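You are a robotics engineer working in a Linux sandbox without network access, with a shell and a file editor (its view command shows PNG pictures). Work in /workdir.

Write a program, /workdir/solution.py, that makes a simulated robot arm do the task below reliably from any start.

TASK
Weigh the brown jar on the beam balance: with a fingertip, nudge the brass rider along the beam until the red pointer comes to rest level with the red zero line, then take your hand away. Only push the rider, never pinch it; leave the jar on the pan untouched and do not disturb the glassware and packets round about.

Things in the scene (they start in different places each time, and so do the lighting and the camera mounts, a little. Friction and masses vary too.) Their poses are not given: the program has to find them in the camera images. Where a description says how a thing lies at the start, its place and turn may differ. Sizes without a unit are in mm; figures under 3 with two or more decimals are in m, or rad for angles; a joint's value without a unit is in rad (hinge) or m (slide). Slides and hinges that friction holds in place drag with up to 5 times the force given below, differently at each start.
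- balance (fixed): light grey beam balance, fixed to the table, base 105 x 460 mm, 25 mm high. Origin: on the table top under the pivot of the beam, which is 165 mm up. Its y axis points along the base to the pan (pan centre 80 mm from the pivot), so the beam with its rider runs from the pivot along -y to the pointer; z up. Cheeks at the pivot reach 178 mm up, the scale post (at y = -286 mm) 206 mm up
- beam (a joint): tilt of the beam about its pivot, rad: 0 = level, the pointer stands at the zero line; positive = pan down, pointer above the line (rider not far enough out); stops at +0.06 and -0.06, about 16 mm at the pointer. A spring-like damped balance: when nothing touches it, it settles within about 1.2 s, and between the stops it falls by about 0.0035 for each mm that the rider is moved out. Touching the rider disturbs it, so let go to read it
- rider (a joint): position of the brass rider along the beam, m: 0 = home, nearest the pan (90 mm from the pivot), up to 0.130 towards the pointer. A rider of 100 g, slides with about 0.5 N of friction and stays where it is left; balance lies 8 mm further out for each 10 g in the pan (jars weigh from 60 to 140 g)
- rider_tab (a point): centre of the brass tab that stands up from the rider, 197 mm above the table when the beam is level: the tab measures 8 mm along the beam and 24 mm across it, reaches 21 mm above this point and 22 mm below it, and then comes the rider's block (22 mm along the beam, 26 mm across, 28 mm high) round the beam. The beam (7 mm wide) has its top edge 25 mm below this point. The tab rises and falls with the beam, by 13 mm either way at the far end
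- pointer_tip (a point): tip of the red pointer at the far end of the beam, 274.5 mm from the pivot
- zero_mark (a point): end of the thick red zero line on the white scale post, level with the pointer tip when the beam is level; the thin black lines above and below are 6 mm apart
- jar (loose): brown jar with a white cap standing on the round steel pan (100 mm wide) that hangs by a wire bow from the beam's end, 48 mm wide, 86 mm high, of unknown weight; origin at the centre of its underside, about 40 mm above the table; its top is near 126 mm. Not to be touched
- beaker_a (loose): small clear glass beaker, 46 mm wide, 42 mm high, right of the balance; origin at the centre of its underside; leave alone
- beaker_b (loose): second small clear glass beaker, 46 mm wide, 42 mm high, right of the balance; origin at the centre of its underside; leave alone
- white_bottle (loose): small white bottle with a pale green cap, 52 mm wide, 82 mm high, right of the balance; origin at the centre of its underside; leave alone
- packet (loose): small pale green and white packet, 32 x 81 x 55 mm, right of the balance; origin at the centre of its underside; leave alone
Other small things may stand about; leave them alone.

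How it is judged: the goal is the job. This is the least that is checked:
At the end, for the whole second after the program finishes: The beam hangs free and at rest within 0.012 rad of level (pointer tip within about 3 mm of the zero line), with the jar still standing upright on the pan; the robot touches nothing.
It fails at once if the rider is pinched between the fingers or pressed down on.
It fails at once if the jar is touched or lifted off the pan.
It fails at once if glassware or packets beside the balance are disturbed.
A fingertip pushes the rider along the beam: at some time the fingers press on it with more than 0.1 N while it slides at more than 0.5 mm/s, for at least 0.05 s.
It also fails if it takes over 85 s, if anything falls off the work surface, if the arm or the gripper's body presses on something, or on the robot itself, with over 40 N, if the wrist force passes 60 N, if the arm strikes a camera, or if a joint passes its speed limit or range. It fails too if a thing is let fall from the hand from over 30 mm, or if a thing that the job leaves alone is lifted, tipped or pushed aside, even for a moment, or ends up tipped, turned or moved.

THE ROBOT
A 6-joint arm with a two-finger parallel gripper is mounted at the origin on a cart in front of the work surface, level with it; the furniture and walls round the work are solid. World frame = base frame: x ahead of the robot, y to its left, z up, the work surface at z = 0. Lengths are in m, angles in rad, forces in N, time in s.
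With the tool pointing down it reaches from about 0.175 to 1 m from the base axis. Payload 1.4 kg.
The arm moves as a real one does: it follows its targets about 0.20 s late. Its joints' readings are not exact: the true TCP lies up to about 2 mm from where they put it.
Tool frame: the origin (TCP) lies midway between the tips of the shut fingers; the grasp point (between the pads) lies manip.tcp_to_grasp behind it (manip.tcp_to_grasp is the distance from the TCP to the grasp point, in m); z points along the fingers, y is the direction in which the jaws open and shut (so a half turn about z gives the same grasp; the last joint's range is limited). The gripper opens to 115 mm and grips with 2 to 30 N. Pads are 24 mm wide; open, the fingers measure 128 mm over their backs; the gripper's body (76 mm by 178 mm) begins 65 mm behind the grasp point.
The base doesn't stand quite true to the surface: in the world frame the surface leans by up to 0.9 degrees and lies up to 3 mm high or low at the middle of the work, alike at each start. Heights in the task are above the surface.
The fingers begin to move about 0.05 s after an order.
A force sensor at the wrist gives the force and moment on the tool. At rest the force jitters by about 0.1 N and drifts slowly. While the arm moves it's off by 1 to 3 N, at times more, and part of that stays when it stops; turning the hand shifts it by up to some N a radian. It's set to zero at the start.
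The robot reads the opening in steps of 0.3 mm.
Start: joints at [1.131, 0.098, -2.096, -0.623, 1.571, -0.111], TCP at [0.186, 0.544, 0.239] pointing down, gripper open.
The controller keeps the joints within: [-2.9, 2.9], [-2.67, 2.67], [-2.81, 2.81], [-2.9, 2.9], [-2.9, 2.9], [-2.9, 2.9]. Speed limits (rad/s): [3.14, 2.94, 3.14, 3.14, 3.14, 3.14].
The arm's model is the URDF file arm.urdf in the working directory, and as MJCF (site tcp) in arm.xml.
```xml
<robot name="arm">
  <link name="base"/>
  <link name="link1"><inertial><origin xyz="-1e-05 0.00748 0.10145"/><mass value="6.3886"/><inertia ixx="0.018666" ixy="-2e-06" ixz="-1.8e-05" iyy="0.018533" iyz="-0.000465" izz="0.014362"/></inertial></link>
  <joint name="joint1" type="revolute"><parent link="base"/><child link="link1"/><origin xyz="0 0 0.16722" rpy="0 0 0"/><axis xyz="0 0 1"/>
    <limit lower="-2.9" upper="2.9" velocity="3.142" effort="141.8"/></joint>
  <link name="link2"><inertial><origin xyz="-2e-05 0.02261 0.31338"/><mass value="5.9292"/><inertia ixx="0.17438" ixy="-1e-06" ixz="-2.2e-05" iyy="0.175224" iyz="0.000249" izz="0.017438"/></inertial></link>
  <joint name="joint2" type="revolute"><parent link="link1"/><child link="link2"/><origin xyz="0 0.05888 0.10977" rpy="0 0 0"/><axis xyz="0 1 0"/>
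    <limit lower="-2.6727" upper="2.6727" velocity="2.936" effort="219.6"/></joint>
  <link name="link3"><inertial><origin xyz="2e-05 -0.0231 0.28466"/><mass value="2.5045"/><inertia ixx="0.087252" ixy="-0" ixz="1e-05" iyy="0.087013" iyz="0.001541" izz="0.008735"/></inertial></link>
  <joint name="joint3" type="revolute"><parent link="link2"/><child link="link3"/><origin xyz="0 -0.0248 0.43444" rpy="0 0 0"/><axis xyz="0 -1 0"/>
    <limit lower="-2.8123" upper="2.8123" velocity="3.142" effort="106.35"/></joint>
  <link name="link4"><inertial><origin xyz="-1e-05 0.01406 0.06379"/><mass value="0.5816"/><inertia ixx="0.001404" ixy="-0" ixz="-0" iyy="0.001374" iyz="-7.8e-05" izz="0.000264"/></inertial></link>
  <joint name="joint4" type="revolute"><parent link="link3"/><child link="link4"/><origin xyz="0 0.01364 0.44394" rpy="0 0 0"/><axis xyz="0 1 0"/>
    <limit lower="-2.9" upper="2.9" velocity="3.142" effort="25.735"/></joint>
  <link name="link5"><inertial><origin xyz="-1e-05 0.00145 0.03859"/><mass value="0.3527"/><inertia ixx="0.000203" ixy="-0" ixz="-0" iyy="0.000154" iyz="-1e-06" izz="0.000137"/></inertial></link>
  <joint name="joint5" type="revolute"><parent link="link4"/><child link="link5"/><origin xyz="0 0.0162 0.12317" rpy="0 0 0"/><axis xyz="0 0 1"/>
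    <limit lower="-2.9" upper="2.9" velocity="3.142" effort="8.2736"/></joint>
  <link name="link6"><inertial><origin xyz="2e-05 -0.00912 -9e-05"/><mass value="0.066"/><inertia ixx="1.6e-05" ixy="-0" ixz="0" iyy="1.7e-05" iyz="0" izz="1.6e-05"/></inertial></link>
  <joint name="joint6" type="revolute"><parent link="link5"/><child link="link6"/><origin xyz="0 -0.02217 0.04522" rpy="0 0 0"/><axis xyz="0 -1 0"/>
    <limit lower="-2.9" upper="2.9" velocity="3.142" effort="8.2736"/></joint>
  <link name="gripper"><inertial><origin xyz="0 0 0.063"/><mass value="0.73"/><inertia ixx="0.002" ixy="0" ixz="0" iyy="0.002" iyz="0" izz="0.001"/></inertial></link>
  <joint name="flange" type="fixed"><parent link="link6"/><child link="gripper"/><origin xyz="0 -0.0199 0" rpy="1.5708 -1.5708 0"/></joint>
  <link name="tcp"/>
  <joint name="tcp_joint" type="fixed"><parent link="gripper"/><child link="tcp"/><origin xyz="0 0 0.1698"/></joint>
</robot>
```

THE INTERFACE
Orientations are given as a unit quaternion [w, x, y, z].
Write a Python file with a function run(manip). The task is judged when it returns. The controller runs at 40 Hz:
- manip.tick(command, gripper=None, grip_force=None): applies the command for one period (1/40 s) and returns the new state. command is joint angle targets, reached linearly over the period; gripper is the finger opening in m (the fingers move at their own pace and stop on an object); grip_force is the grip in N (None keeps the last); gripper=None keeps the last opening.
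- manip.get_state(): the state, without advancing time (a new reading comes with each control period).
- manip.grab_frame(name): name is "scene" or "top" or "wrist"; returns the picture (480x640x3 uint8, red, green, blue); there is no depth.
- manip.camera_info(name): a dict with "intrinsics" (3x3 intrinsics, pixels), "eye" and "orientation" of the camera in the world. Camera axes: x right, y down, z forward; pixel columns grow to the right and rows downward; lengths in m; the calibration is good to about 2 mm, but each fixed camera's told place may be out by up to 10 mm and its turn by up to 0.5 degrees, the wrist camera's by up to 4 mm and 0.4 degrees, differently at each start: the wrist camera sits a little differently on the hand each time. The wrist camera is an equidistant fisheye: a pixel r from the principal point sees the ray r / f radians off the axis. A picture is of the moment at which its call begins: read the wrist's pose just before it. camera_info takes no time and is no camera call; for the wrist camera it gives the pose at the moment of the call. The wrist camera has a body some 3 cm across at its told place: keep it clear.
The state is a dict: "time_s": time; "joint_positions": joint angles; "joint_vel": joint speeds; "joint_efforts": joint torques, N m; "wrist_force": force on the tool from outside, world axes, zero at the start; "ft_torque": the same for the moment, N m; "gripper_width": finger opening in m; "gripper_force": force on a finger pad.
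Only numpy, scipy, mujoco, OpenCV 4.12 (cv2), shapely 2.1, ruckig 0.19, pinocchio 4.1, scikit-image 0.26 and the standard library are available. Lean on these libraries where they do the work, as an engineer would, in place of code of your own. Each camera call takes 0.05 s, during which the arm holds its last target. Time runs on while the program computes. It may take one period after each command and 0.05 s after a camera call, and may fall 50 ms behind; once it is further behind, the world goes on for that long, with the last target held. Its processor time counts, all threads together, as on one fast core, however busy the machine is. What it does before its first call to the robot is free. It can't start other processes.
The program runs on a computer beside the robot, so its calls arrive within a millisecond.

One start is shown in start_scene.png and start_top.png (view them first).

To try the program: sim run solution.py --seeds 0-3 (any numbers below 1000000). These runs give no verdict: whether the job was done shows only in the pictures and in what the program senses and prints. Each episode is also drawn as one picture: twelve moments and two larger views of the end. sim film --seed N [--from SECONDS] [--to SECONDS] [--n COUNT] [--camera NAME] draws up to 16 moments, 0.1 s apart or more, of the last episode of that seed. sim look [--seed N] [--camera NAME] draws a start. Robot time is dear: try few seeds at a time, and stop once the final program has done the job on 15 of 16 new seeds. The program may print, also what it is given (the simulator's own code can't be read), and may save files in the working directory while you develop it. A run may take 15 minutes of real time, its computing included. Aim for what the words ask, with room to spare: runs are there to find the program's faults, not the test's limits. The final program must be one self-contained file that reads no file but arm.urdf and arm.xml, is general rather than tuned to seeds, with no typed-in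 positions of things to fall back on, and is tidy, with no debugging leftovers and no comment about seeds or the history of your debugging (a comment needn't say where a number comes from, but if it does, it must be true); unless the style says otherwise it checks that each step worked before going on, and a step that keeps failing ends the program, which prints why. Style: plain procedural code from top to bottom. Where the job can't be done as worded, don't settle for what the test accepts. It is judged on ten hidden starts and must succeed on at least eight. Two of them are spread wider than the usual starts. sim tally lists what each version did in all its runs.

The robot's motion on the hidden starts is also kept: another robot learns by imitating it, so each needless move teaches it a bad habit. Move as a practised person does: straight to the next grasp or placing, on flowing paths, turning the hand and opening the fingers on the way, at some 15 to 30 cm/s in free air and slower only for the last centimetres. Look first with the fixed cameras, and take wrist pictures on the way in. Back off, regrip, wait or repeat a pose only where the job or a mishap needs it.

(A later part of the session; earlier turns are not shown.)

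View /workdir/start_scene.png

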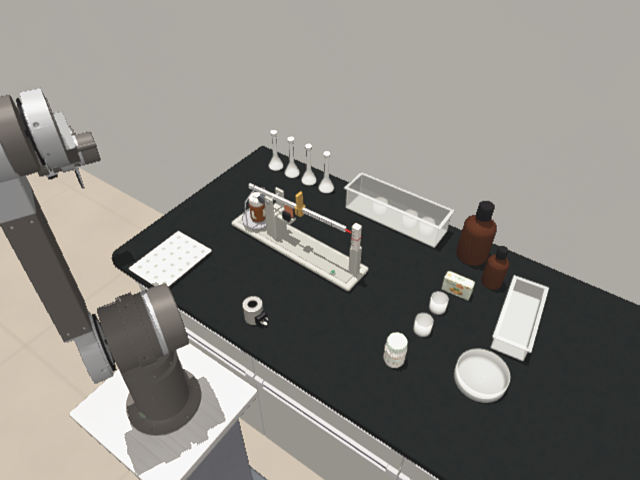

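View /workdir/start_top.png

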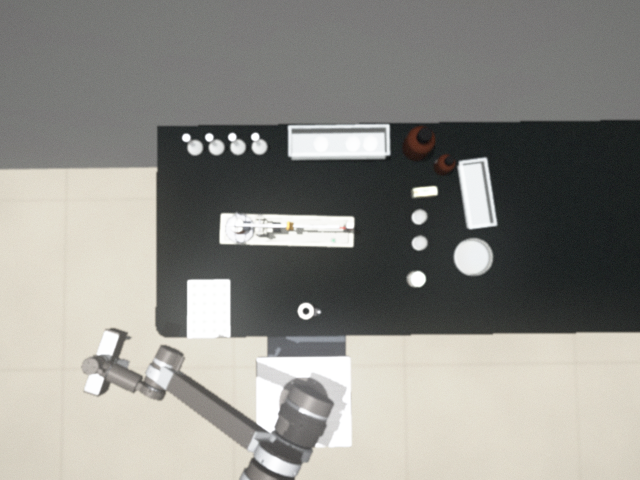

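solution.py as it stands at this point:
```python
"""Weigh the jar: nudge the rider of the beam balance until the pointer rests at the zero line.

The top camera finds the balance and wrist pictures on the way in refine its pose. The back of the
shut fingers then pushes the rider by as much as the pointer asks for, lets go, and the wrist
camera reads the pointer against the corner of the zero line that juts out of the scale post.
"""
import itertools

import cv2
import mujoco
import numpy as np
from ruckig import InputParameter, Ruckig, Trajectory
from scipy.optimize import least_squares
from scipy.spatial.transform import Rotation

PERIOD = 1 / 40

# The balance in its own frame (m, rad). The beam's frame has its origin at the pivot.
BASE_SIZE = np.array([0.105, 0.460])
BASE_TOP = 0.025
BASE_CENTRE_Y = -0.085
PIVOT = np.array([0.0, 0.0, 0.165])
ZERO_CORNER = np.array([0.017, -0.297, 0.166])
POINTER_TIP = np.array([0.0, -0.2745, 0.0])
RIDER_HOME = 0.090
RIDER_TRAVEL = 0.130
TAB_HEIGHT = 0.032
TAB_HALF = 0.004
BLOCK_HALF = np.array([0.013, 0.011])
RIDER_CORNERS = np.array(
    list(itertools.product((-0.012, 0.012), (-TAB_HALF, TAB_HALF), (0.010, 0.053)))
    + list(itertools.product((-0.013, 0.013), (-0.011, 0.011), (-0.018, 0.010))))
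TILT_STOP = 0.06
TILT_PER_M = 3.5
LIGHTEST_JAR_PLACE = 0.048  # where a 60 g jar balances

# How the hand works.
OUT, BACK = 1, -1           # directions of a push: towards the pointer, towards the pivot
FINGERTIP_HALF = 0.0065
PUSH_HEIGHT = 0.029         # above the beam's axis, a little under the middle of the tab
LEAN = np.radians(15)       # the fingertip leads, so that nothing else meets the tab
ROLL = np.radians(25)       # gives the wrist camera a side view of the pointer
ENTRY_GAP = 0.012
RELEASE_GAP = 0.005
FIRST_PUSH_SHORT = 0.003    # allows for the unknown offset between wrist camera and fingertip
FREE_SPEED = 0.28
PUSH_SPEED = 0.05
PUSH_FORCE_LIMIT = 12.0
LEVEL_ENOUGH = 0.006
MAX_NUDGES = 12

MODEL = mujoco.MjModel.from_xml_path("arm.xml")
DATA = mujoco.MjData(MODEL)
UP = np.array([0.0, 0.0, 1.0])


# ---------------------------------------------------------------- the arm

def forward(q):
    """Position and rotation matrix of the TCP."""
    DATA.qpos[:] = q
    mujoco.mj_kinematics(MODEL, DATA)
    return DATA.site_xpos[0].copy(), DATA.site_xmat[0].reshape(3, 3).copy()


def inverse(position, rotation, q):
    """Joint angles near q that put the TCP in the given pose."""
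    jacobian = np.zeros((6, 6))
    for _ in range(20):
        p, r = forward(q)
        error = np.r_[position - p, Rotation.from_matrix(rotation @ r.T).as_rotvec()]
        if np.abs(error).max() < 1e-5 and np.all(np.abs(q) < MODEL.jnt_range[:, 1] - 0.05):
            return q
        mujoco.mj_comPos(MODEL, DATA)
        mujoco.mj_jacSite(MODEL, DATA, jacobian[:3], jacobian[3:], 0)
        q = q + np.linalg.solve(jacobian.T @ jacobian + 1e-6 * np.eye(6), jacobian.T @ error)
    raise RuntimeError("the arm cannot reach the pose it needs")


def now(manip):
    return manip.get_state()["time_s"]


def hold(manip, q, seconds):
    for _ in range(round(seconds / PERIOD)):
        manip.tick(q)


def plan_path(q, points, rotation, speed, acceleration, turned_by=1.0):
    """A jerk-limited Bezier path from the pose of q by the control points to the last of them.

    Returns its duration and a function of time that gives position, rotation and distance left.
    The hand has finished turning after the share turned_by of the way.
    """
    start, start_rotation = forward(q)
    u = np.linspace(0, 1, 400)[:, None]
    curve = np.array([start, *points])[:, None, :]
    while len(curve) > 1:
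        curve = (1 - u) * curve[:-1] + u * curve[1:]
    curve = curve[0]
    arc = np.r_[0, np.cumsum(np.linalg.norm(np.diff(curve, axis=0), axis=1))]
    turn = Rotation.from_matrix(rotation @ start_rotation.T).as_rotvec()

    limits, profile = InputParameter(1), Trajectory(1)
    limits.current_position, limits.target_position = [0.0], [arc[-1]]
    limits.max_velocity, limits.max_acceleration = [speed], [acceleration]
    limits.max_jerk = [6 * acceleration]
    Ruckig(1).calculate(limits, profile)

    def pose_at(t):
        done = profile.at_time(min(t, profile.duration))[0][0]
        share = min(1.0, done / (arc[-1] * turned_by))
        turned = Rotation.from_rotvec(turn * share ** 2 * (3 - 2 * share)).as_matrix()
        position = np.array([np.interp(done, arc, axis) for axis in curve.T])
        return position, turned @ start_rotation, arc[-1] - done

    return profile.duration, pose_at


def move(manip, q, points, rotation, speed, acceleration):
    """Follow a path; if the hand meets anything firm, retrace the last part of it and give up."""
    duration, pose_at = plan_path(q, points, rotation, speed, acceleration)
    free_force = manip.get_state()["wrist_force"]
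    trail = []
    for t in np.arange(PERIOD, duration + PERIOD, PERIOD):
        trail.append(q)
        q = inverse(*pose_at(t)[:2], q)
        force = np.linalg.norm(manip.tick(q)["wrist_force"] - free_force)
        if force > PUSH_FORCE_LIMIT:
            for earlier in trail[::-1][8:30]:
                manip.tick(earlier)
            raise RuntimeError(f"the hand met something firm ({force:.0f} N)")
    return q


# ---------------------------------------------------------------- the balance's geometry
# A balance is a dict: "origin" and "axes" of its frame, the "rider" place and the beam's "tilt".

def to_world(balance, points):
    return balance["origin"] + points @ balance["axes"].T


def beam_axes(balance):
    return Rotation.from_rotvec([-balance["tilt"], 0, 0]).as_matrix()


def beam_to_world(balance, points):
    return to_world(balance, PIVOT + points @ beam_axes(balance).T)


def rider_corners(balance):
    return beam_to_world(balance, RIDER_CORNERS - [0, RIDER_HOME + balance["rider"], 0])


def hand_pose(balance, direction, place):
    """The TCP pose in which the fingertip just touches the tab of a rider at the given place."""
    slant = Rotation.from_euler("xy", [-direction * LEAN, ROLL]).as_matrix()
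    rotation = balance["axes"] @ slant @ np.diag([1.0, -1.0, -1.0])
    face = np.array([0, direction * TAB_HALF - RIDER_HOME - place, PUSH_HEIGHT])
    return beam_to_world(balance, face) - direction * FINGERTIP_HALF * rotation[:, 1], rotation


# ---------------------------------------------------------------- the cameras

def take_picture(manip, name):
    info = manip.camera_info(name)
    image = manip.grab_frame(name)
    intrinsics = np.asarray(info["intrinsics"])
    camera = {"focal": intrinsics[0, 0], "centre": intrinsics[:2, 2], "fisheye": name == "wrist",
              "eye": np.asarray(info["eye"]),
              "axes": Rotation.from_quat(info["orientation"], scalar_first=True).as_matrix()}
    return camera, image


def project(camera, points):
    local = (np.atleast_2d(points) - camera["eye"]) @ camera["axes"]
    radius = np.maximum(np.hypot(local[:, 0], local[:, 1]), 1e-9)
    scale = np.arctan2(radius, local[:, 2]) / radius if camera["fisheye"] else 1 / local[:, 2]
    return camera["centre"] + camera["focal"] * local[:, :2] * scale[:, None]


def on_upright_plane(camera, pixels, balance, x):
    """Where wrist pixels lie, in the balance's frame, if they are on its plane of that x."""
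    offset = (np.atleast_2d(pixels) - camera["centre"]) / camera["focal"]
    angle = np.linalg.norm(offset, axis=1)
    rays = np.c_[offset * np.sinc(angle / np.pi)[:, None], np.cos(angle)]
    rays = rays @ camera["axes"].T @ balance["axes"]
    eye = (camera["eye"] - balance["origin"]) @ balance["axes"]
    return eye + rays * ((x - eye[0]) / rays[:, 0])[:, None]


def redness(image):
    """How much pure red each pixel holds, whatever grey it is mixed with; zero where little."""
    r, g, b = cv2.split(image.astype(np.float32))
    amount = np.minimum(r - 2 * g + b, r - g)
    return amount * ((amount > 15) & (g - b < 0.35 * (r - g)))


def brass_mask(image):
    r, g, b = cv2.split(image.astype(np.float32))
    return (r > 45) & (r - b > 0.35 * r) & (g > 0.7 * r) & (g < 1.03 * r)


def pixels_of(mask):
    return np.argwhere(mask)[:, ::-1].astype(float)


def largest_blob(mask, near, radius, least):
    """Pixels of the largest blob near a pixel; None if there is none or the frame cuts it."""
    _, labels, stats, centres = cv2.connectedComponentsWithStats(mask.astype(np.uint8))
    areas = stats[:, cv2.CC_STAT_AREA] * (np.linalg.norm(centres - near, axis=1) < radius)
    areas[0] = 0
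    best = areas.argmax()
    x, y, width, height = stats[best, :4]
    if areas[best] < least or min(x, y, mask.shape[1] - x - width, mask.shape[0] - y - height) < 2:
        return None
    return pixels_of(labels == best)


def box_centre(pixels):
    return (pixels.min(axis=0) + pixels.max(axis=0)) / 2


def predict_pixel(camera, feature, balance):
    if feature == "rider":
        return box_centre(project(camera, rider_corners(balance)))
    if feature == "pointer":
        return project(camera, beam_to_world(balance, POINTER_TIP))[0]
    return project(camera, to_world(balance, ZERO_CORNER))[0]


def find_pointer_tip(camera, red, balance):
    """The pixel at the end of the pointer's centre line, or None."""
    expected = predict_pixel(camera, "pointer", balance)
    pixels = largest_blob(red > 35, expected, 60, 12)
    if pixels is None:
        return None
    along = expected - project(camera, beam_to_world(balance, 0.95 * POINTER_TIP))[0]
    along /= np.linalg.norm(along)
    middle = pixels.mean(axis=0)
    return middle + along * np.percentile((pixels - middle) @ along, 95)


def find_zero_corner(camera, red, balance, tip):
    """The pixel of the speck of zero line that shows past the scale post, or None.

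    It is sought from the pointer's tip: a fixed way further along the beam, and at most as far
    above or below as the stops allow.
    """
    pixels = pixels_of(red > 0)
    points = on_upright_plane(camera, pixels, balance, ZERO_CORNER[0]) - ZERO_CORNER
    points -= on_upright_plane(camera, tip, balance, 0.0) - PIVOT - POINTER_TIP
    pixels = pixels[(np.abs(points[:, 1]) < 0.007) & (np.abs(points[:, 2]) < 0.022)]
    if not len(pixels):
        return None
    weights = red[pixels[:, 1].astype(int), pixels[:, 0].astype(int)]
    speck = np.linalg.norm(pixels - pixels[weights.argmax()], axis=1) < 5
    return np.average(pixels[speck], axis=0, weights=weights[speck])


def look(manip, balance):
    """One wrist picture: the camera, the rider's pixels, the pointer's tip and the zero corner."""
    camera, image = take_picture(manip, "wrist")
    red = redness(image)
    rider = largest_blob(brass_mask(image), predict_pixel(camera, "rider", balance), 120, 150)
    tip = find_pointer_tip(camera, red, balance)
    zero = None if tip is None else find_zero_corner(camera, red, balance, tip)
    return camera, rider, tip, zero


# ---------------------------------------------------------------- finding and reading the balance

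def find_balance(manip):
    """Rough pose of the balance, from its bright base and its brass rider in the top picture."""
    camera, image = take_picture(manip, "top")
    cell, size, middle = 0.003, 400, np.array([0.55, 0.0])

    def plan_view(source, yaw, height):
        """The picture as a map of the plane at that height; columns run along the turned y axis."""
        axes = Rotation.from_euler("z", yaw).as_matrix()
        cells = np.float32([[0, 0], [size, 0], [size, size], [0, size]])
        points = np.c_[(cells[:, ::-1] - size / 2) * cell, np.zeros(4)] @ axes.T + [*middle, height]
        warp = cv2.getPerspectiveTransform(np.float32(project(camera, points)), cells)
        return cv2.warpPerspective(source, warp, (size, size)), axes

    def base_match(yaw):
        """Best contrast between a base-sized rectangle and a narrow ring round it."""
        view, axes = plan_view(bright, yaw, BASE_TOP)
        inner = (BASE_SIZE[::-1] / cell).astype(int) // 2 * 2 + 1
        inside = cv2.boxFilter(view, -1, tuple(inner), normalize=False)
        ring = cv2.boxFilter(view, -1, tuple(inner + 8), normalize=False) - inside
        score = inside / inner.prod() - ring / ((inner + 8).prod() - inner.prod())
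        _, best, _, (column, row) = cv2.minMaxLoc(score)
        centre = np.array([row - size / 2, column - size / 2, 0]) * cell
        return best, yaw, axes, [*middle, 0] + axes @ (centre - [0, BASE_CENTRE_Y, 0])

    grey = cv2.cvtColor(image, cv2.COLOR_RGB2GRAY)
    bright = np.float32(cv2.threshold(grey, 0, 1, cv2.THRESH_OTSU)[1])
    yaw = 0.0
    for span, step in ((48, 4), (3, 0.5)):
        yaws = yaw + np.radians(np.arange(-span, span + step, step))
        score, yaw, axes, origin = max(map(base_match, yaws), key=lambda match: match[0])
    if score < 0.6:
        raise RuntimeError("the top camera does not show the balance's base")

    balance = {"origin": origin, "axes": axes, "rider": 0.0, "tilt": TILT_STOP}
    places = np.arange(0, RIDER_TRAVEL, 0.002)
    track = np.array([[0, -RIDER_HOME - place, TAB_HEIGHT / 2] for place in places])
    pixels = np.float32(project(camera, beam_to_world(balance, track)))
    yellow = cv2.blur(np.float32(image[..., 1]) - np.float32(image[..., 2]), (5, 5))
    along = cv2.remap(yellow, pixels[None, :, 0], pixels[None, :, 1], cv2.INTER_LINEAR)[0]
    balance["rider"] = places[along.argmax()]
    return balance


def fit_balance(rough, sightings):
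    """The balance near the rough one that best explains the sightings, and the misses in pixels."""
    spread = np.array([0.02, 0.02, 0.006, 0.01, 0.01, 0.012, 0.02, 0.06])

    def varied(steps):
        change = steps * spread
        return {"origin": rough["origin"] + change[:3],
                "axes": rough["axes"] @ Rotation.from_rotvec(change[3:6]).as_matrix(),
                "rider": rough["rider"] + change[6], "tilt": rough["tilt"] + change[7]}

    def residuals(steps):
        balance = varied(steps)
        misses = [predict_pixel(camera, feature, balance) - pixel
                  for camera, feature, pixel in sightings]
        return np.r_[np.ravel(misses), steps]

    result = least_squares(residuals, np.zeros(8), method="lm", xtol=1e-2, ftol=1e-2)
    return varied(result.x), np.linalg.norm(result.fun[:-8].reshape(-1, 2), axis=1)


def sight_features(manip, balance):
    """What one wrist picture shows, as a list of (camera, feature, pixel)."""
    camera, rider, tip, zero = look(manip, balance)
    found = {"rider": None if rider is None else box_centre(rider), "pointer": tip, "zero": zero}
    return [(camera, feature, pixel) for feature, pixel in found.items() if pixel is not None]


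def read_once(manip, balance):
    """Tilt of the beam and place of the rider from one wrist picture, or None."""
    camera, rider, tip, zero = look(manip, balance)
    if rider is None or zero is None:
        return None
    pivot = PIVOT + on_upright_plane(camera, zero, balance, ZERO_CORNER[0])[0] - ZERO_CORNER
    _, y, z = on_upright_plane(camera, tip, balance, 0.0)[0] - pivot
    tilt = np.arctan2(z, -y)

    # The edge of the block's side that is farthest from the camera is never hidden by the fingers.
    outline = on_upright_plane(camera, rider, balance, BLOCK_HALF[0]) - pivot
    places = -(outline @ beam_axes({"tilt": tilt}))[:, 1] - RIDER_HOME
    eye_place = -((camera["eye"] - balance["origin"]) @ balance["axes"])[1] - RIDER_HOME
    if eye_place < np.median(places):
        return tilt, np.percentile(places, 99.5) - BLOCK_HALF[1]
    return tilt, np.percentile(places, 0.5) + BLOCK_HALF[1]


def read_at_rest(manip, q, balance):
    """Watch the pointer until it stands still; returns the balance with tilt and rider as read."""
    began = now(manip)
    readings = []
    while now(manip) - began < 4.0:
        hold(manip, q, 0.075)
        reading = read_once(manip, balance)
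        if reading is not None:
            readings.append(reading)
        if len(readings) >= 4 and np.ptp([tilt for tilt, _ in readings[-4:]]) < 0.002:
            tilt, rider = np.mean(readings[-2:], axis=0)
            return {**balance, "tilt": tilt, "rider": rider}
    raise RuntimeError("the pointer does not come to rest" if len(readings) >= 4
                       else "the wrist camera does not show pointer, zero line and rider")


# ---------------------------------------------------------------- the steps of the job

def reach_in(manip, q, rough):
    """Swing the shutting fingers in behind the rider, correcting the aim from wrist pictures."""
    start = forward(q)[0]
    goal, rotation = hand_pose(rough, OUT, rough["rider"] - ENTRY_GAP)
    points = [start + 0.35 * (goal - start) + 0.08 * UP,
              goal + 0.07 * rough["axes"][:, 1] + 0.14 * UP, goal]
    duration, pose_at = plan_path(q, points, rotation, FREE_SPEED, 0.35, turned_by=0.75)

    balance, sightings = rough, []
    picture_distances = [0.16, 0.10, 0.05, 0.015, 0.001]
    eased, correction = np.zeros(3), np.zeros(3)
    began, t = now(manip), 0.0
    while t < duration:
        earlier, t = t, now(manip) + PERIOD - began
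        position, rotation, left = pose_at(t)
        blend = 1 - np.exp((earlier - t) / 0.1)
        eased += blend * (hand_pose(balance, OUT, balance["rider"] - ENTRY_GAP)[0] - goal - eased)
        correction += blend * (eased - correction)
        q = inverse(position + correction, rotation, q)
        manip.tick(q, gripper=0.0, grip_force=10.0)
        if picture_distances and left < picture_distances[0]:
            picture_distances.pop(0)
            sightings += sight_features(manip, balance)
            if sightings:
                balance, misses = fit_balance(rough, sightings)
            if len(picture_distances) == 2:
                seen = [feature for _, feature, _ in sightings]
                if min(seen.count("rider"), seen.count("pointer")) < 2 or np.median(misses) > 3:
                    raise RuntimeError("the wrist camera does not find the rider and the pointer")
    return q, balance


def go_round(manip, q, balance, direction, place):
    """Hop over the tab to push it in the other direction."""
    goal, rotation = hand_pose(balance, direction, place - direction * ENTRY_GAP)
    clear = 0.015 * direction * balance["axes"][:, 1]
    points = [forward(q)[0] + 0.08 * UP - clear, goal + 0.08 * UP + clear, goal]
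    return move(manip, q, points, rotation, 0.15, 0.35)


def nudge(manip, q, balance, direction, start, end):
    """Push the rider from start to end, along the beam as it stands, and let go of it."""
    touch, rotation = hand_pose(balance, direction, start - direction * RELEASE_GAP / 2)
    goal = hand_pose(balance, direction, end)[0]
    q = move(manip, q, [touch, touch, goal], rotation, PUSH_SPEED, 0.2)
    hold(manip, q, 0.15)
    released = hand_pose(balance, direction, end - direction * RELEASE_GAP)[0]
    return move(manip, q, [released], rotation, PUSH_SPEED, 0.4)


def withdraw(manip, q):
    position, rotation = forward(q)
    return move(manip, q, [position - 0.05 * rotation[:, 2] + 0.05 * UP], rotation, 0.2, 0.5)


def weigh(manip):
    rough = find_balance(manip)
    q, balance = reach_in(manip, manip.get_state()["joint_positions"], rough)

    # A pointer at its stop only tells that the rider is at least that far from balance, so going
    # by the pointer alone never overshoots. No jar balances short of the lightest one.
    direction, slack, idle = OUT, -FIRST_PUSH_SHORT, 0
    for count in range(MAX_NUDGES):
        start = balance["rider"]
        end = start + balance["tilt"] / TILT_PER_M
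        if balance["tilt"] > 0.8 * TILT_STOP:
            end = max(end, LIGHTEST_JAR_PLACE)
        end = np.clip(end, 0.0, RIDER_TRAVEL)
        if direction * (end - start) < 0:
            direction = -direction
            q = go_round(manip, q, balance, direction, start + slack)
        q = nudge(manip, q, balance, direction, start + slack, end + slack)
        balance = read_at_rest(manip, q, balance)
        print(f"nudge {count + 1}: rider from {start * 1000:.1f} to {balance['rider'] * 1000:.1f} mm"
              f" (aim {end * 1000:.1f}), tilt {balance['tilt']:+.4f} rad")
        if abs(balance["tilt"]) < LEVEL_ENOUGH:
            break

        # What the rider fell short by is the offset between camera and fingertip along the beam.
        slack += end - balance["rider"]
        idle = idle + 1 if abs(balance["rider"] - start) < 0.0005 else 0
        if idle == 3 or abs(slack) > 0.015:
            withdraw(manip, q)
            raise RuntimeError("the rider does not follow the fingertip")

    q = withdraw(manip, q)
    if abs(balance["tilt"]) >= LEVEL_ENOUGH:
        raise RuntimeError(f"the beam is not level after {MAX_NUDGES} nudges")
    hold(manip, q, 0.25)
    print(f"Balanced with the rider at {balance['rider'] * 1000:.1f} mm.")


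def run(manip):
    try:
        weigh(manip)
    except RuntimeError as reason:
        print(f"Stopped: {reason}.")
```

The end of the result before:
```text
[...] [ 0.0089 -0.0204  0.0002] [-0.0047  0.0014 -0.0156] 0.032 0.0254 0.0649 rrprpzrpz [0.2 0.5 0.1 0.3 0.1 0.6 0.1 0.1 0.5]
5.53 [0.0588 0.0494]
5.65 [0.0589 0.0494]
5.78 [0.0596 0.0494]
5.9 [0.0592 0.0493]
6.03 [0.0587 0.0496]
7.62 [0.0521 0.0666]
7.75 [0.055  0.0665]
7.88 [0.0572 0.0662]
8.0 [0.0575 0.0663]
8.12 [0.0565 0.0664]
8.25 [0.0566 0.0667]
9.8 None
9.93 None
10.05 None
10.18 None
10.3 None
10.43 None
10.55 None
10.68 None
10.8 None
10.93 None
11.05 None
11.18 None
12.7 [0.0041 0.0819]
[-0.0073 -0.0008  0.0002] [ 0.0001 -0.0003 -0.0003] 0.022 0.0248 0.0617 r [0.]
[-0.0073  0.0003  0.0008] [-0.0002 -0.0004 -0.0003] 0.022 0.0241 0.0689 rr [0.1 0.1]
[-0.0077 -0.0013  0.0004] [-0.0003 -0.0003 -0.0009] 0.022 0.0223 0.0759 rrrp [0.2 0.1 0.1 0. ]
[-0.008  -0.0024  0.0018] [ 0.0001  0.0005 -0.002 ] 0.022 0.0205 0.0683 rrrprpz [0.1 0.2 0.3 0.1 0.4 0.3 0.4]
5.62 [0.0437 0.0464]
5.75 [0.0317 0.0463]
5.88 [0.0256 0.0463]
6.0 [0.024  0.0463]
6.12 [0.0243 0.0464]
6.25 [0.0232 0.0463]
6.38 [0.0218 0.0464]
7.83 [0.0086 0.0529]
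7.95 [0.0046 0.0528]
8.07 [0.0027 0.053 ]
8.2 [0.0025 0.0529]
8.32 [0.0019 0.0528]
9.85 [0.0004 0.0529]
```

```bash
cd /workdir; sed -i 's/balance = read_at_rest(manip, q, balance)/balance = read_at_rest(manip, q, {**balance, "rider": end})/' solution.py; cat solution.py rec.py > dev.py; rm d/r_*; sim run dev.py --seeds 2-7 | grep -v drawn
cat > fits.py <<'E'
import solution as S,pickle,glob,numpy as np,cv2,sys,os
np.set_printoptions(precision=4,suppress=True,linewidth=190)
from scipy.spatial.transform import Rotation as Rot
for k in sorted(glob.glob('d/r_*'),key=os.path.getmtime):
    d=pickle.load(open(k,'rb'));print(k,'none reads',sum(o is None for i,b,o in d['reads']),len(d['reads']))
    for a,s,(b,m) in d['fits'][-(3 if len(sys.argv)>1 else 1):]:
        print('  ',b['origin']-a['origin'],Rot.from_matrix(a['axes'].T@b['axes']).as_rotvec(),round(a['rider'],4),round(b['rider'],4),round(b['tilt'],4),''.join(x[1][0] for x in s),m.max().round(1))
E
python fits.py 1
```

```text
seed 2: ran (11.36 s, 0.06 s of it while the program computed)
  peaks (forces smoothed over 0.04 s; joint_speed as a share of its limit): {'wrist_N': 2.86, 'joint_speed': 0.22}
  printed:
    nudge 1: rider from 7.0 to 46.0 mm (aim 48.0), tilt +0.0521 rad
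    nudge 2: rider from 46.0 to 61.2 mm (aim 60.8), tilt +0.0009 rad
    Balanced with the rider at 61.2 mm.
    key 383844
seed 3: ran (15.4 s, 0.05 s of it while the program computed)
  peaks (forces smoothed over 0.04 s; joint_speed as a share of its limit): {'wrist_N': 1.93, 'joint_speed': 0.17}
  printed:
    nudge 1: rider from 14.1 to 45.2 mm (aim 48.0), tilt +0.0600 rad
    nudge 2: rider from 45.2 to 62.5 mm (aim 62.4), tilt +0.0592 rad
    nudge 3: rider from 62.5 to 80.1 mm (aim 79.4), tilt +0.0085 rad
    nudge 4: rider from 80.1 to 82.5 mm (aim 82.5), tilt +0.0009 rad
    Balanced with the rider at 82.5 mm.
    key 398708
seed 4: ran (13.1 s, 0.05 s of it while the program computed)
  peaks (forces smoothed over 0.04 s; joint_speed as a share of its limit): {'wrist_N': 1.28, 'joint_speed': 0.19}
  printed:
    nudge 1: rider from 24.8 to 45.4 mm (aim 48.0), tilt +0.0597 rad
    nudge 2: rider from 45.4 to 63.2 mm (aim 62.5), tilt +0.0576 rad
    nudge 3: rider from 63.2 to 79.8 mm (aim 79.6), tilt +0.0031 rad
    Balanced with the rider at 79.8 mm.
    key 397600
seed 5: ran (11.4 s)
  peaks (forces smoothed over 0.04 s; joint_speed as a share of its limit): {'wrist_N': 0.98, 'joint_speed': 0.19}
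  printed:
    nudge 1: rider from 11.5 to 46.7 mm (aim 48.0), tilt +0.0607 rad
    nudge 2: rider from 46.7 to 64.2 mm (aim 64.0), tilt +0.0027 rad
    Balanced with the rider at 64.2 mm.
    key 372853
seed 6: ran (17.2 s)
  peaks (forces smoothed over 0.04 s; joint_speed as a share of its limit): {'wrist_N': 1.13, 'joint_speed': 0.17}
  printed:
    nudge 1: rider from 20.3 to 46.3 mm (aim 48.0), tilt +0.0583 rad
    nudge 2: rider from 46.3 to 62.9 mm (aim 62.9), tilt +0.0586 rad
    nudge 3: rider from 62.9 to 79.8 mm (aim 79.6), tilt +0.0576 rad
    nudge 4: rider from 79.8 to 96.1 mm (aim 96.3), tilt +0.0222 rad
    nudge 5: rider from 96.1 to 102.3 mm (aim 102.5), tilt +0.0017 rad
    Balanced with the rider at 102.3 mm.
    key 378811
seed 7: ran (12.9 s)
  peaks (forces smoothed over 0.04 s; joint_speed as a share of its limit): {'wrist_N': 1.08, 'joint_speed': 0.24}
  printed:
    nudge 1: rider from -0.2 to 44.0 mm (aim 48.0), tilt +0.0595 rad
    nudge 2: rider from 44.0 to 61.6 mm (aim 61.0), tilt +0.0215 rad
    nudge 3: rider from 61.6 to 67.7 mm (aim 67.8), tilt +0.0023 rad
    Balanced with the rider at 67.7 mm.
    key 394864
6 run
d/r_372853.pkl none reads 0 13
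   [ 0.0035 -0.0068 -0.0016] [-0.0019  0.0008 -0.0096] 0.016 0.0123 0.0653 rrprpz 0.4
   [ 0.0036 -0.0073 -0.0023] [-0.0027  0.0009 -0.0113] 0.016 0.012 0.0657 rrprpzrpz 1.5
   [ 0.0039 -0.0073 -0.0023] [-0.0028  0.0009 -0.0128] 0.016 0.0115 0.0649 rrprpzrpzrpz 2.2
d/r_397600.pkl none reads 0 16
   [ 0.0104 -0.0077 -0.0026] [-0.0007  0.0021 -0.0113] 0.03 0.0252 0.0653 rrprpz 0.6
   [ 0.0103 -0.0078 -0.0029] [-0.0005  0.003  -0.0121] 0.03 0.0252 0.0665 rrprpzrpz 0.7
   [ 0.0102 -0.0081 -0.0029] [-0.0007  0.0037 -0.0132] 0.03 0.0248 0.0656 rrprpzrpzrpz 1.0
d/r_383844.pkl none reads 0 14
   [-0.014  -0.0108  0.0016] [-0.0034  0.0006 -0.0148] 0.012 0.0082 0.068 rrprpz 0.6
   [-0.014  -0.0113  0.0012] [-0.0033  0.0007 -0.0165] 0.012 0.0076 0.0667 rrprpzrpz 1.5
   [-0.0139 -0.0118  0.0007] [-0.0039  0.0004 -0.0181] 0.012 0.007 0.0658 rrprpzrpzrpz 2.5
d/r_398708.pkl none reads 0 21
   [0.0022 0.0065 0.0018] [-0.004   0.0014 -0.0154] 0.02 0.0153 0.066 rrpzrpz 0.7
   [0.0022 0.0059 0.0017] [-0.0029  0.0021 -0.0165] 0.02 0.0146 0.0654 rrpzrpzrpz 0.8
   [0.0022 0.0057 0.0017] [-0.0027  0.0028 -0.0175] 0.02 0.0141 0.0654 rrpzrpzrpzrpz 1.0
d/r_394864.pkl none reads 0 17
   [-0.0089 -0.0025 -0.0017] [-0.0033  0.0007 -0.0162] 0.004 0.001 0.0675 rrprpz 0.6
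   [-0.0088 -0.0025 -0.0012] [-0.0026  0.0016 -0.0173] 0.004 0.0004 0.0663 rrprpzrpz 0.8
   [-0.0089 -0.0029 -0.0013] [-0.0025  0.0022 -0.0182] 0.004 -0.0002 0.0656 rrprpzrpzrpz 1.1
d/r_378811.pkl none reads 0 25
   [-0.0017  0.0017  0.0033] [-0.0042  0.0016 -0.0132] 0.024 0.0212 0.0664 rrprpz 0.9
   [-0.0017  0.0019  0.0036] [-0.0031  0.0028 -0.0146] 0.024 0.0207 0.0656 rrprpzrpz 1.0
   [-0.0015  0.0023  0.0042] [-0.0015  0.0035 -0.0156] 0.024 0.0203 0.0648 rrprpzrpzrpz 1.0
```

```bash
cd /workdir; cat > cal.py <<'E'
import solution as S,pickle,glob,numpy as np
from scipy.optimize import least_squares
from scipy.spatial.transform import Rotation as Rot
np.set_printoptions(precision=4,suppress=True,linewidth=190)
R=[]
for k in sorted(glob.glob('d/r_*')):
    d=pickle.load(open(k,'rb'));a,s,(b,m)=d['fits'][-1];print(k,[(x[1][0],round(v,1)) for x,v in zip(s,m) if v>1]);s=[x for x,v in zip(s,m) if v<1.3]
    class F:
        def camera_info(s,n):return f[2]
        def grab_frame(s,n):return f[3]
    last={}
    for i,bb,o in d['reads']: last[bb['rider']]=(i,bb,o)
    for i,bb,o in list(last.values())[:-2]:
        f=d['frames'][i];s+=[x for x in S.sight_features(F(),bb) if x[1]!='rider']
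    R.append((a,s))
T0,Z0=S.POINTER_TIP.copy(),S.ZERO_CORNER.copy()
def res(x):
    S.POINTER_TIP=T0+x[:3]*.002;S.ZERO_CORNER=Z0+x[3:6]*.002;r=[x[:6]]
    for (a,s),p in zip(R,x[6:].reshape(-1,13)):
        c=p*np.r_[.02,.02,.004,.005,.005,.006,.02,[.002]*3,[.003]*3]
        b=dict(origin=a['origin']+c[:3],axes=a['axes']@Rot.from_rotvec(c[3:6]).as_matrix(),rider=a['rider']+c[6],tilt=.06);E=Rot.from_rotvec(c[10:]).as_matrix()
        r+=[p]+[2*(S.predict_pixel({**cam,'eye':cam['eye']+cam['axes']@c[7:10],'axes':cam['axes']@E},f,b)-u) for cam,f,u in s]
    return np.concatenate(r)
o=least_squares(res,np.zeros(6+13*len(R)));res(o.x);print(S.POINTER_TIP,S.ZERO_CORNER,np.sqrt(np.diag(np.linalg.inv(o.jac.T@o.jac)))[:6]*2,o.fun.std());print(o.x[6:].reshape(-1,13).round(1))
E
python cal.py
python - <<'E'
import solution as S,pickle,glob,numpy as np,cv2
T=[]
for k in sorted(glob.glob('d/r_*')):
    d=pickle.load(open(k,'rb'));b=d['fits'][-1][2][0]
    class F:
        def camera_info(s,n):return f[2]
        def grab_frame(s,n):return f[3]
    f=d['frames'][-2];c,im=S.take_picture(F(),'scene');x,y=S.predict_pixel(c,'zero',b).astype(int)
    A=cv2.resize(im[y-20:y+20,x-28:x+12],None,fx=8,fy=8,interpolation=cv2.INTER_CUBIC)
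    f=d['frames'][5];c,im=S.take_picture(F(),'wrist');x,y=S.predict_pixel(c,'rider',b).astype(int)
    im=im.copy();im[S.brass_mask(im),2]=255
    T.append(np.vstack([A,cv2.resize(im[y-80:y+80,x-80:x+80],None,fx=2,fy=2)]))
cv2.imwrite('z.png',np.hstack(T)[...,::-1])
E
```

View /workdir/z.png

```text
d/r_372853.pkl [('r', np.float64(1.2)), ('r', np.float64(1.5)), ('r', np.float64(2.2))]
d/r_378811.pkl [('r', np.float64(1.0))]
d/r_383844.pkl [('r', np.float64(1.7)), ('p', np.float64(1.0)), ('r', np.float64(1.5)), ('r', np.float64(2.5)), ('z', np.float64(1.1))]
d/r_394864.pkl [('r', np.float64(1.1))]
d/r_397600.pkl []
d/r_398708.pkl [('r', np.float64(1.0))]
[-0.002  -0.2757  0.0008] [ 0.0145 -0.2961  0.1666] [0.5113 1.4386 0.5092 0.5862 1.452  0.6496] 0.502538450294819
[[ 0.2 -0.3 -0.5 -0.2 -0.2  0.4 -0.2  0.1  0.1 -0.2 -0.2 -0.6 -1.5]
 [-0.1  0.2  0.9  0.3 -0.  -0.3 -0.1 -0.1 -0.3  0.4 -0.3 -0.4 -0.9]
 [-0.7 -0.5  0.2 -0.2  0.  -0.5 -0.2 -0.  -0.1  0.  -0.3 -0.7 -1.7]
 [-0.4 -0.1 -0.2 -0.3  0.  -0.7 -0.1  0.2 -0.1 -0.   0.3 -0.1 -1. ]
 [ 0.5 -0.3 -0.5 -0.  -0.   0.1 -0.2 -0.   0.2 -0.1  0.1 -0.3 -0.2]
 [ 0.1  0.4  0.4 -0.3 -0.1 -0.4 -0.2 -0.  -0.1  0.2  0.  -0.2 -1. ]]
```

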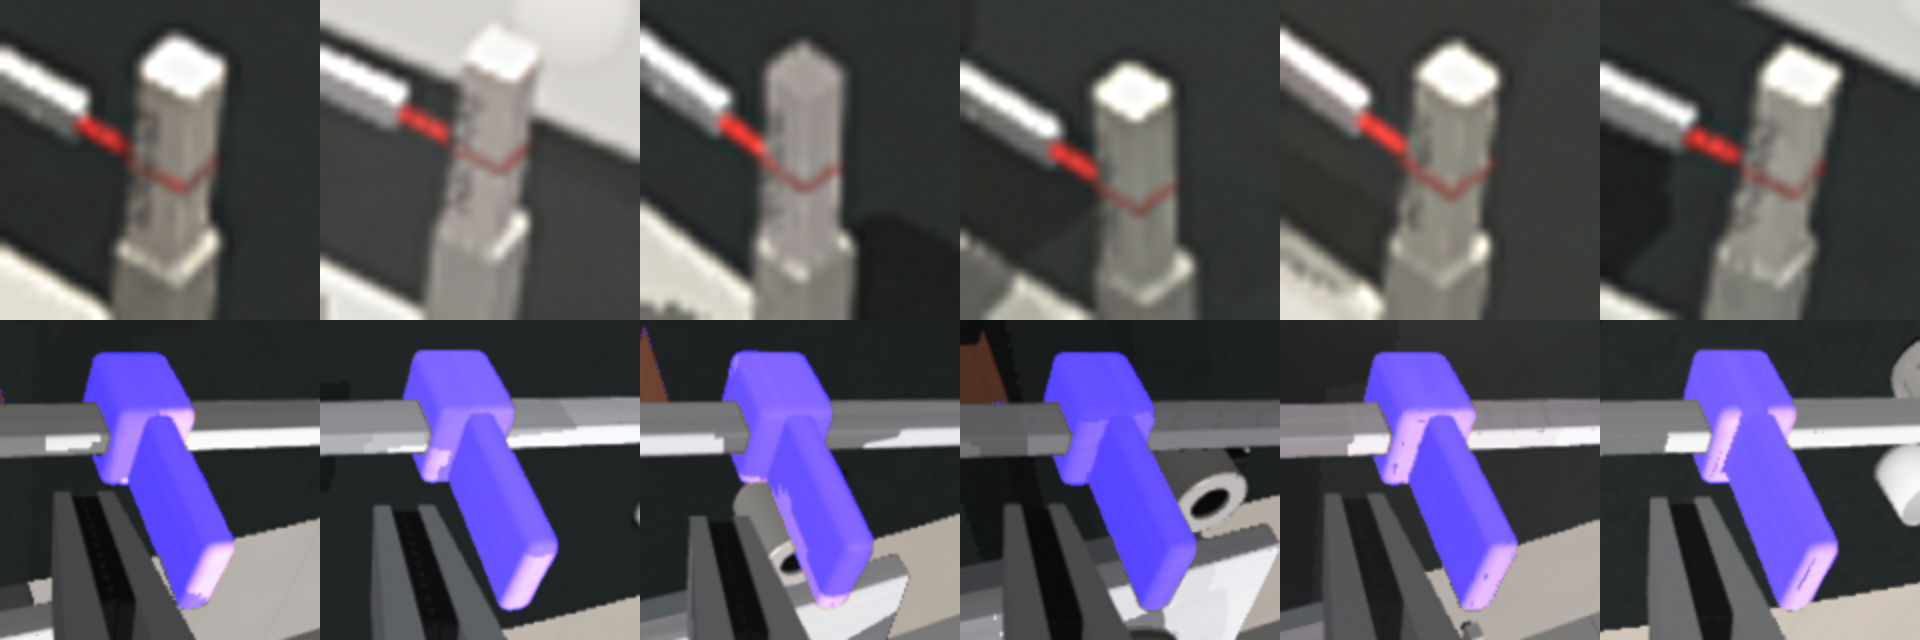

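```bash
cd /workdir; python - <<'E'
s=open('solution.py').read()
def rep(a,b):
    global s
    assert s.count(a)==1,a
    s=s.replace(a,b)
rep('[0.017, -0.297, 0.166]','[0.0145, -0.295, 0.1658]')
rep('[0.0, -0.2745, 0.0]','[-0.002, -0.2745, 0.0]')
rep('tip, balance, 0.0) - PIVOT','tip, balance, POINTER_TIP[0]) - PIVOT')
rep('tip, balance, 0.0)[0]','tip, balance, POINTER_TIP[0])[0]')
open('solution.py','w').write(s)
E
cat > t.py <<'E'
import solution as S,pickle,glob,numpy as np,cv2,sys
np.set_printoptions(precision=4,suppress=True,linewidth=170)
from scipy.spatial.transform import Rotation as Rot
T=[]
for k in sorted(glob.glob('d/r_*')):
    d=pickle.load(open(k,'rb'));a=b=d['fits'][-1][0]
    class F:
        def camera_info(s,n):return f[2]
        def grab_frame(s,n):return f[3]
    W=[f for f in d['frames'] if f[1]=='wrist'];s=[];n=len(d['fits'])
    for f in W[:n]:
        s+=S.sight_features(F(),b);b,m=S.fit_balance(a,s)
    print(Rot.from_matrix(a['axes'].T@b['axes']).as_rotvec(),round(b['rider'],4),round(b['tilt'],4),m.max().round(1))
    last={}
    for i,bb,o in d['reads']: last[bb['rider']]=i
    for r,i in last.items(): f=d['frames'][i];print(np.array(S.read_once(F(),{**b,'rider':r})),end='')
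    f=W[-1];print(np.array(S.read_once(F(),{**b,'rider':r})))
    im=W[n+2][3].copy();im[S.redness(im)>0]=(0,255,255);T.append(cv2.resize(im[:360,320:],None,fx=2,fy=2,interpolation=0))
cv2.imwrite('z.png',np.vstack([np.hstack(T[:3]),np.hstack(T[3:6])])[...,::-1])
E
python t.py
```

View /workdir/z.png

```text
[-0.0044 -0.0024 -0.0015] 0.0106 0.0607 2.2
[0.0613 0.0439][0.0032 0.0612][0.0018 0.0611]
[-0.0031 -0.0001 -0.0037] 0.0195 0.0607 1.0
[0.0594 0.0437][0.0599 0.0602][0.0582 0.077 ][0.0228 0.093 ][0.0023 0.0991][0.0033 0.0992]
[-0.0049 -0.0026 -0.0076] 0.0058 0.0616 2.5
[0.0529 0.0429][0.0017 0.0581][0.004  0.0573]
[-0.0047 -0.001  -0.0067] -0.0005 0.0627 1.0
[0.0602 0.0416][0.0219 0.0591][0.003 0.065][0.0035 0.0649]
[-0.002   0.0001 -0.0008] 0.024 0.0619 1.0
[0.0602 0.0429][0.0582 0.0605][0.0035 0.0768][0.0038 0.0762]
[-0.0036 -0.0004 -0.0065] 0.0132 0.0616 1.0
[0.0608 0.0425][0.0601 0.0596][0.0088 0.0769][0.0023 0.0793][0.0033 0.0786]
```

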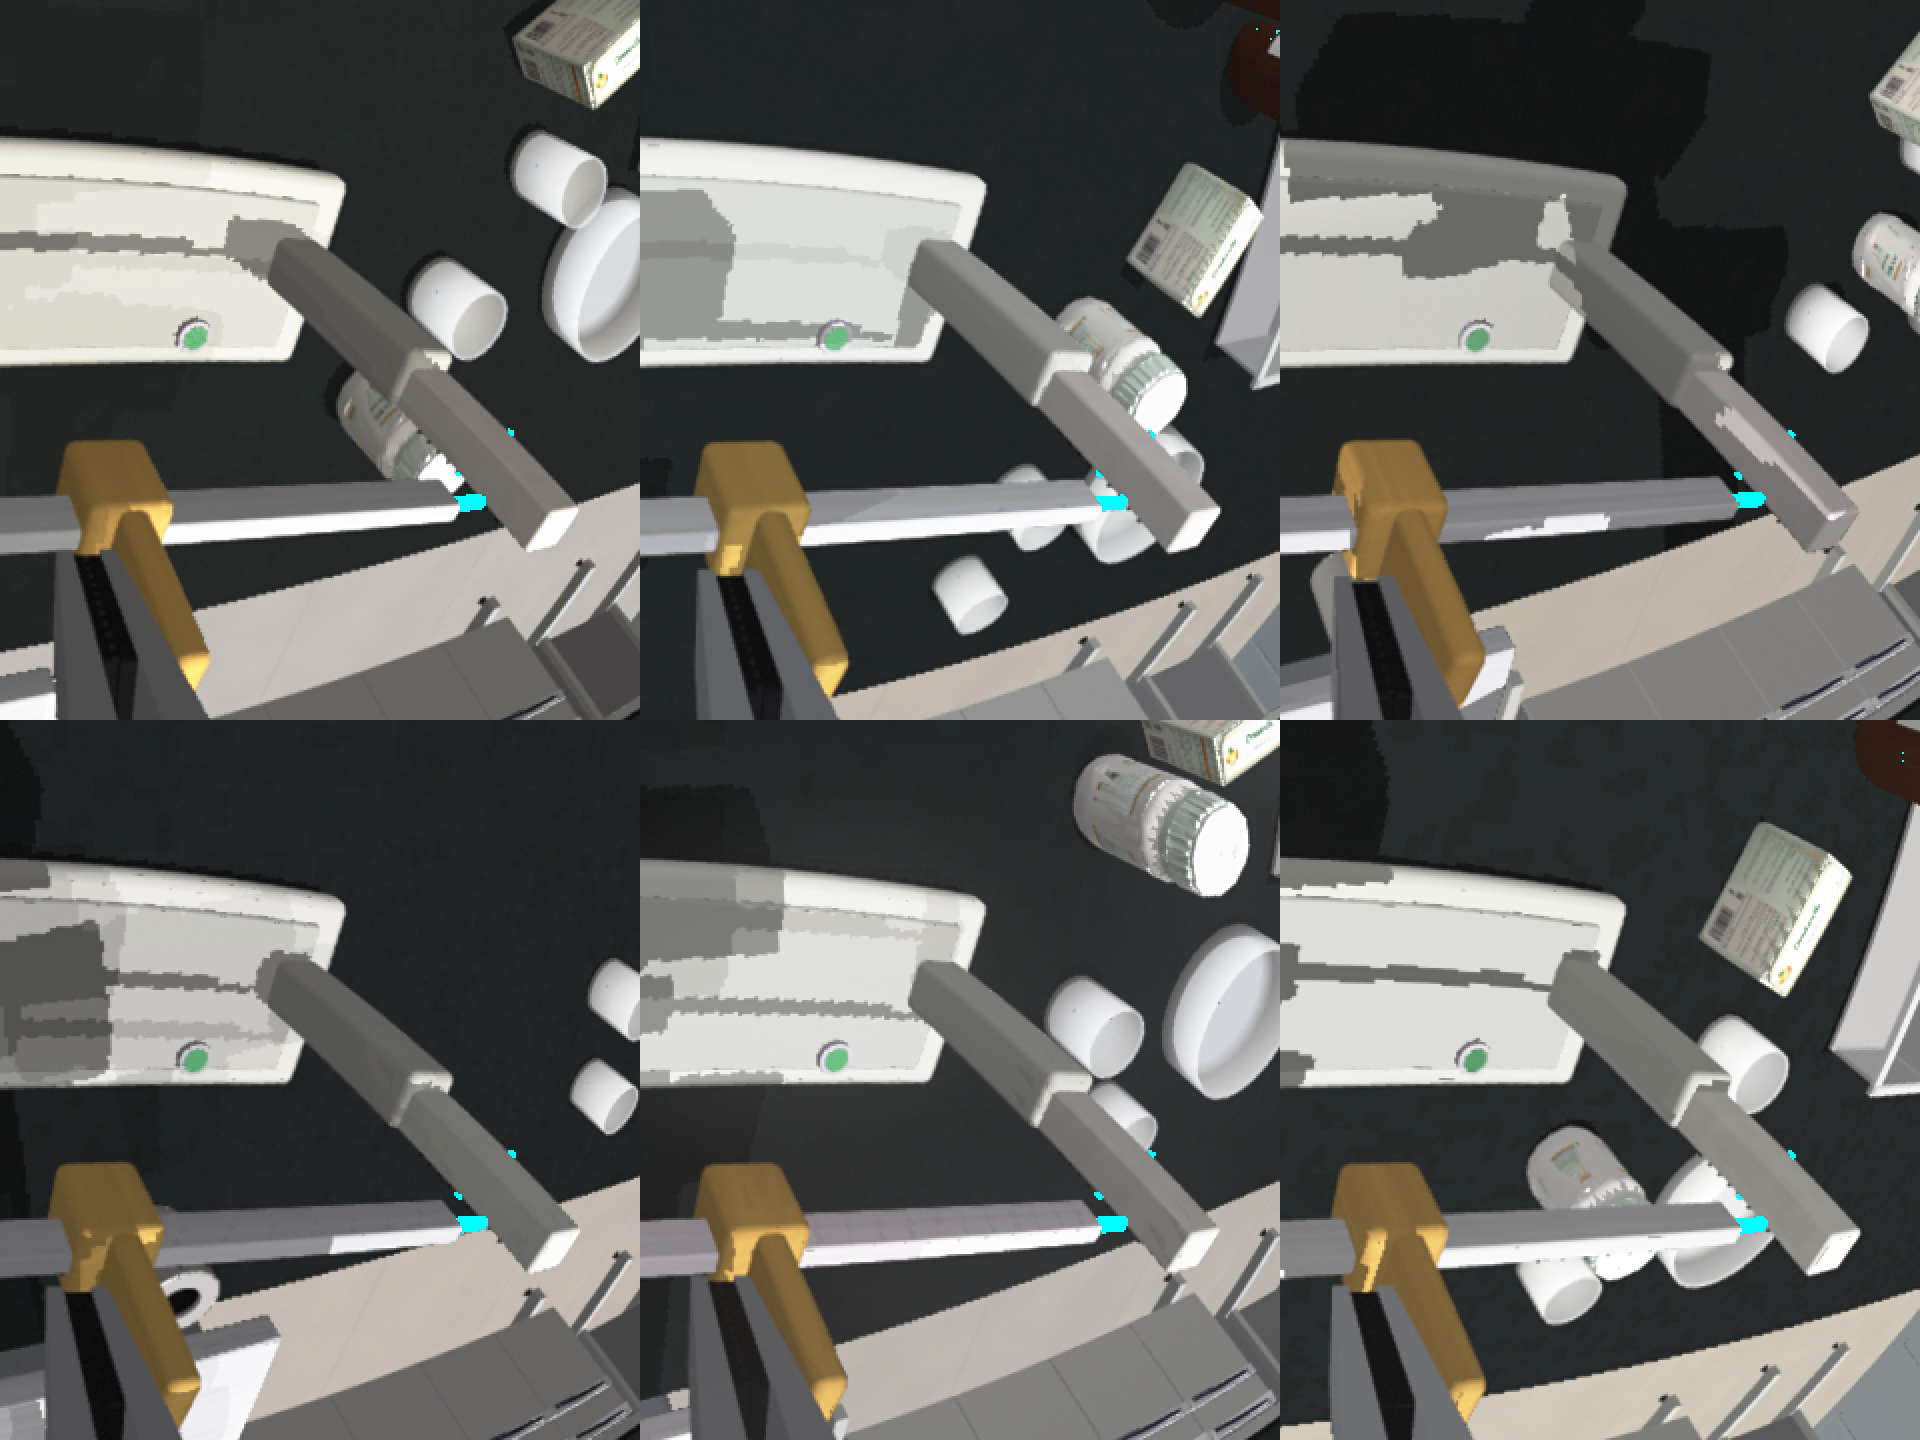

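```bash
cd /workdir; python - <<'E'
s=open('solution.py').read()
def rep(a,b):
    global s
    assert s.count(a)==1,a
    s=s.replace(a,b)
rep('''    q = withdraw(manip, q)
    if abs(balance["tilt"]) >= LEVEL_ENOUGH:
        raise RuntimeError(f"the beam is not level after {MAX_NUDGES} nudges")
    hold(manip, q, 0.25)
    print(f"Balanced with the rider at {balance['rider'] * 1000:.1f} mm.")
''','''    q = withdraw(manip, q)
    balance = read_at_rest(manip, q, balance)
    if abs(balance["tilt"]) > LEVEL_LIMIT:
        raise RuntimeError(f"the beam still tilts by {balance['tilt']:+.4f} rad")
    print(f"Balanced: rider at {balance['rider'] * 1000:.1f} mm, tilt {balance['tilt']:+.4f} rad.")
''')
rep('LEVEL_ENOUGH = 0.006\n','LEVEL_ENOUGH = 0.006        # ends the nudging\nLEVEL_LIMIT = 0.012         # for the last check, with the hand away\n')
open('solution.py','w').write(s)
E
cat > t.py <<'E'
import solution as S,pickle,glob,numpy as np
for k in sorted(glob.glob('d/r_*')):
    d=pickle.load(open(k,'rb'));a=b=d['fits'][-1][0]
    class F:
        def camera_info(s,n):return f[2]
        def grab_frame(s,n):return f[3]
    W=[f for f in d['frames'] if f[1]=='wrist'];s=[];n=len(d['fits'])
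    for f in W[:n]:
        s+=S.sight_features(F(),b);b,m=S.fit_balance(a,s)
    print(b['rider'],S.read_once(F(),b)[1]-b['rider'])
E
python t.py; mkdir -p old; mv d/r_* old
(sed 's/^LIGHTEST_JAR_PLACE = 0.048/LIGHTEST_JAR_PLACE = 0.112/' solution.py; cat rec.py) > dev.py; sim run dev.py --seeds 0,6 | grep -v drawn
```

```text
0.010618893156919777 -0.0019106745932861609
0.01951439267021782 -0.0019473652285536547
0.005844976372130284 -0.0018063835743608496
-0.0004884307947629262 -0.002018504769273879
0.02404922829733835 -0.0023059294215417234
0.013160284234099252 -0.0018610492049523746
seed 0: ran (20.4 s)
  peaks (forces smoothed over 0.04 s; joint_speed as a share of its limit): {'wrist_N': 3.37, 'joint_speed': 0.19}
  printed:
    nudge 1: rider from 17.5 to 108.3 mm (aim 112.0), tilt -0.0607 rad
    nudge 2: rider from 108.3 to 93.0 mm (aim 90.9), tilt -0.0622 rad
    nudge 3: rider from 93.0 to 75.2 mm (aim 75.2), tilt -0.0626 rad
    nudge 4: rider from 75.2 to 57.6 mm (aim 57.3), tilt -0.0237 rad
    nudge 5: rider from 57.6 to 51.3 mm (aim 50.8), tilt -0.0013 rad
    Balanced: rider at 50.7 mm, tilt -0.0009 rad.
    key 399586
seed 6: ran (14.6 s, 0.05 s of it while the program computed)
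  peaks (forces smoothed over 0.04 s; joint_speed as a share of its limit): {'wrist_N': 1.18, 'joint_speed': 0.2}
  printed:
    nudge 1: rider from 19.6 to 107.9 mm (aim 112.0), tilt -0.0269 rad
    nudge 2: rider from 107.9 to 103.0 mm (aim 100.2), tilt -0.0054 rad
    Balanced: rider at 102.9 mm, tilt -0.0077 rad.
    key 378811
2 run
```

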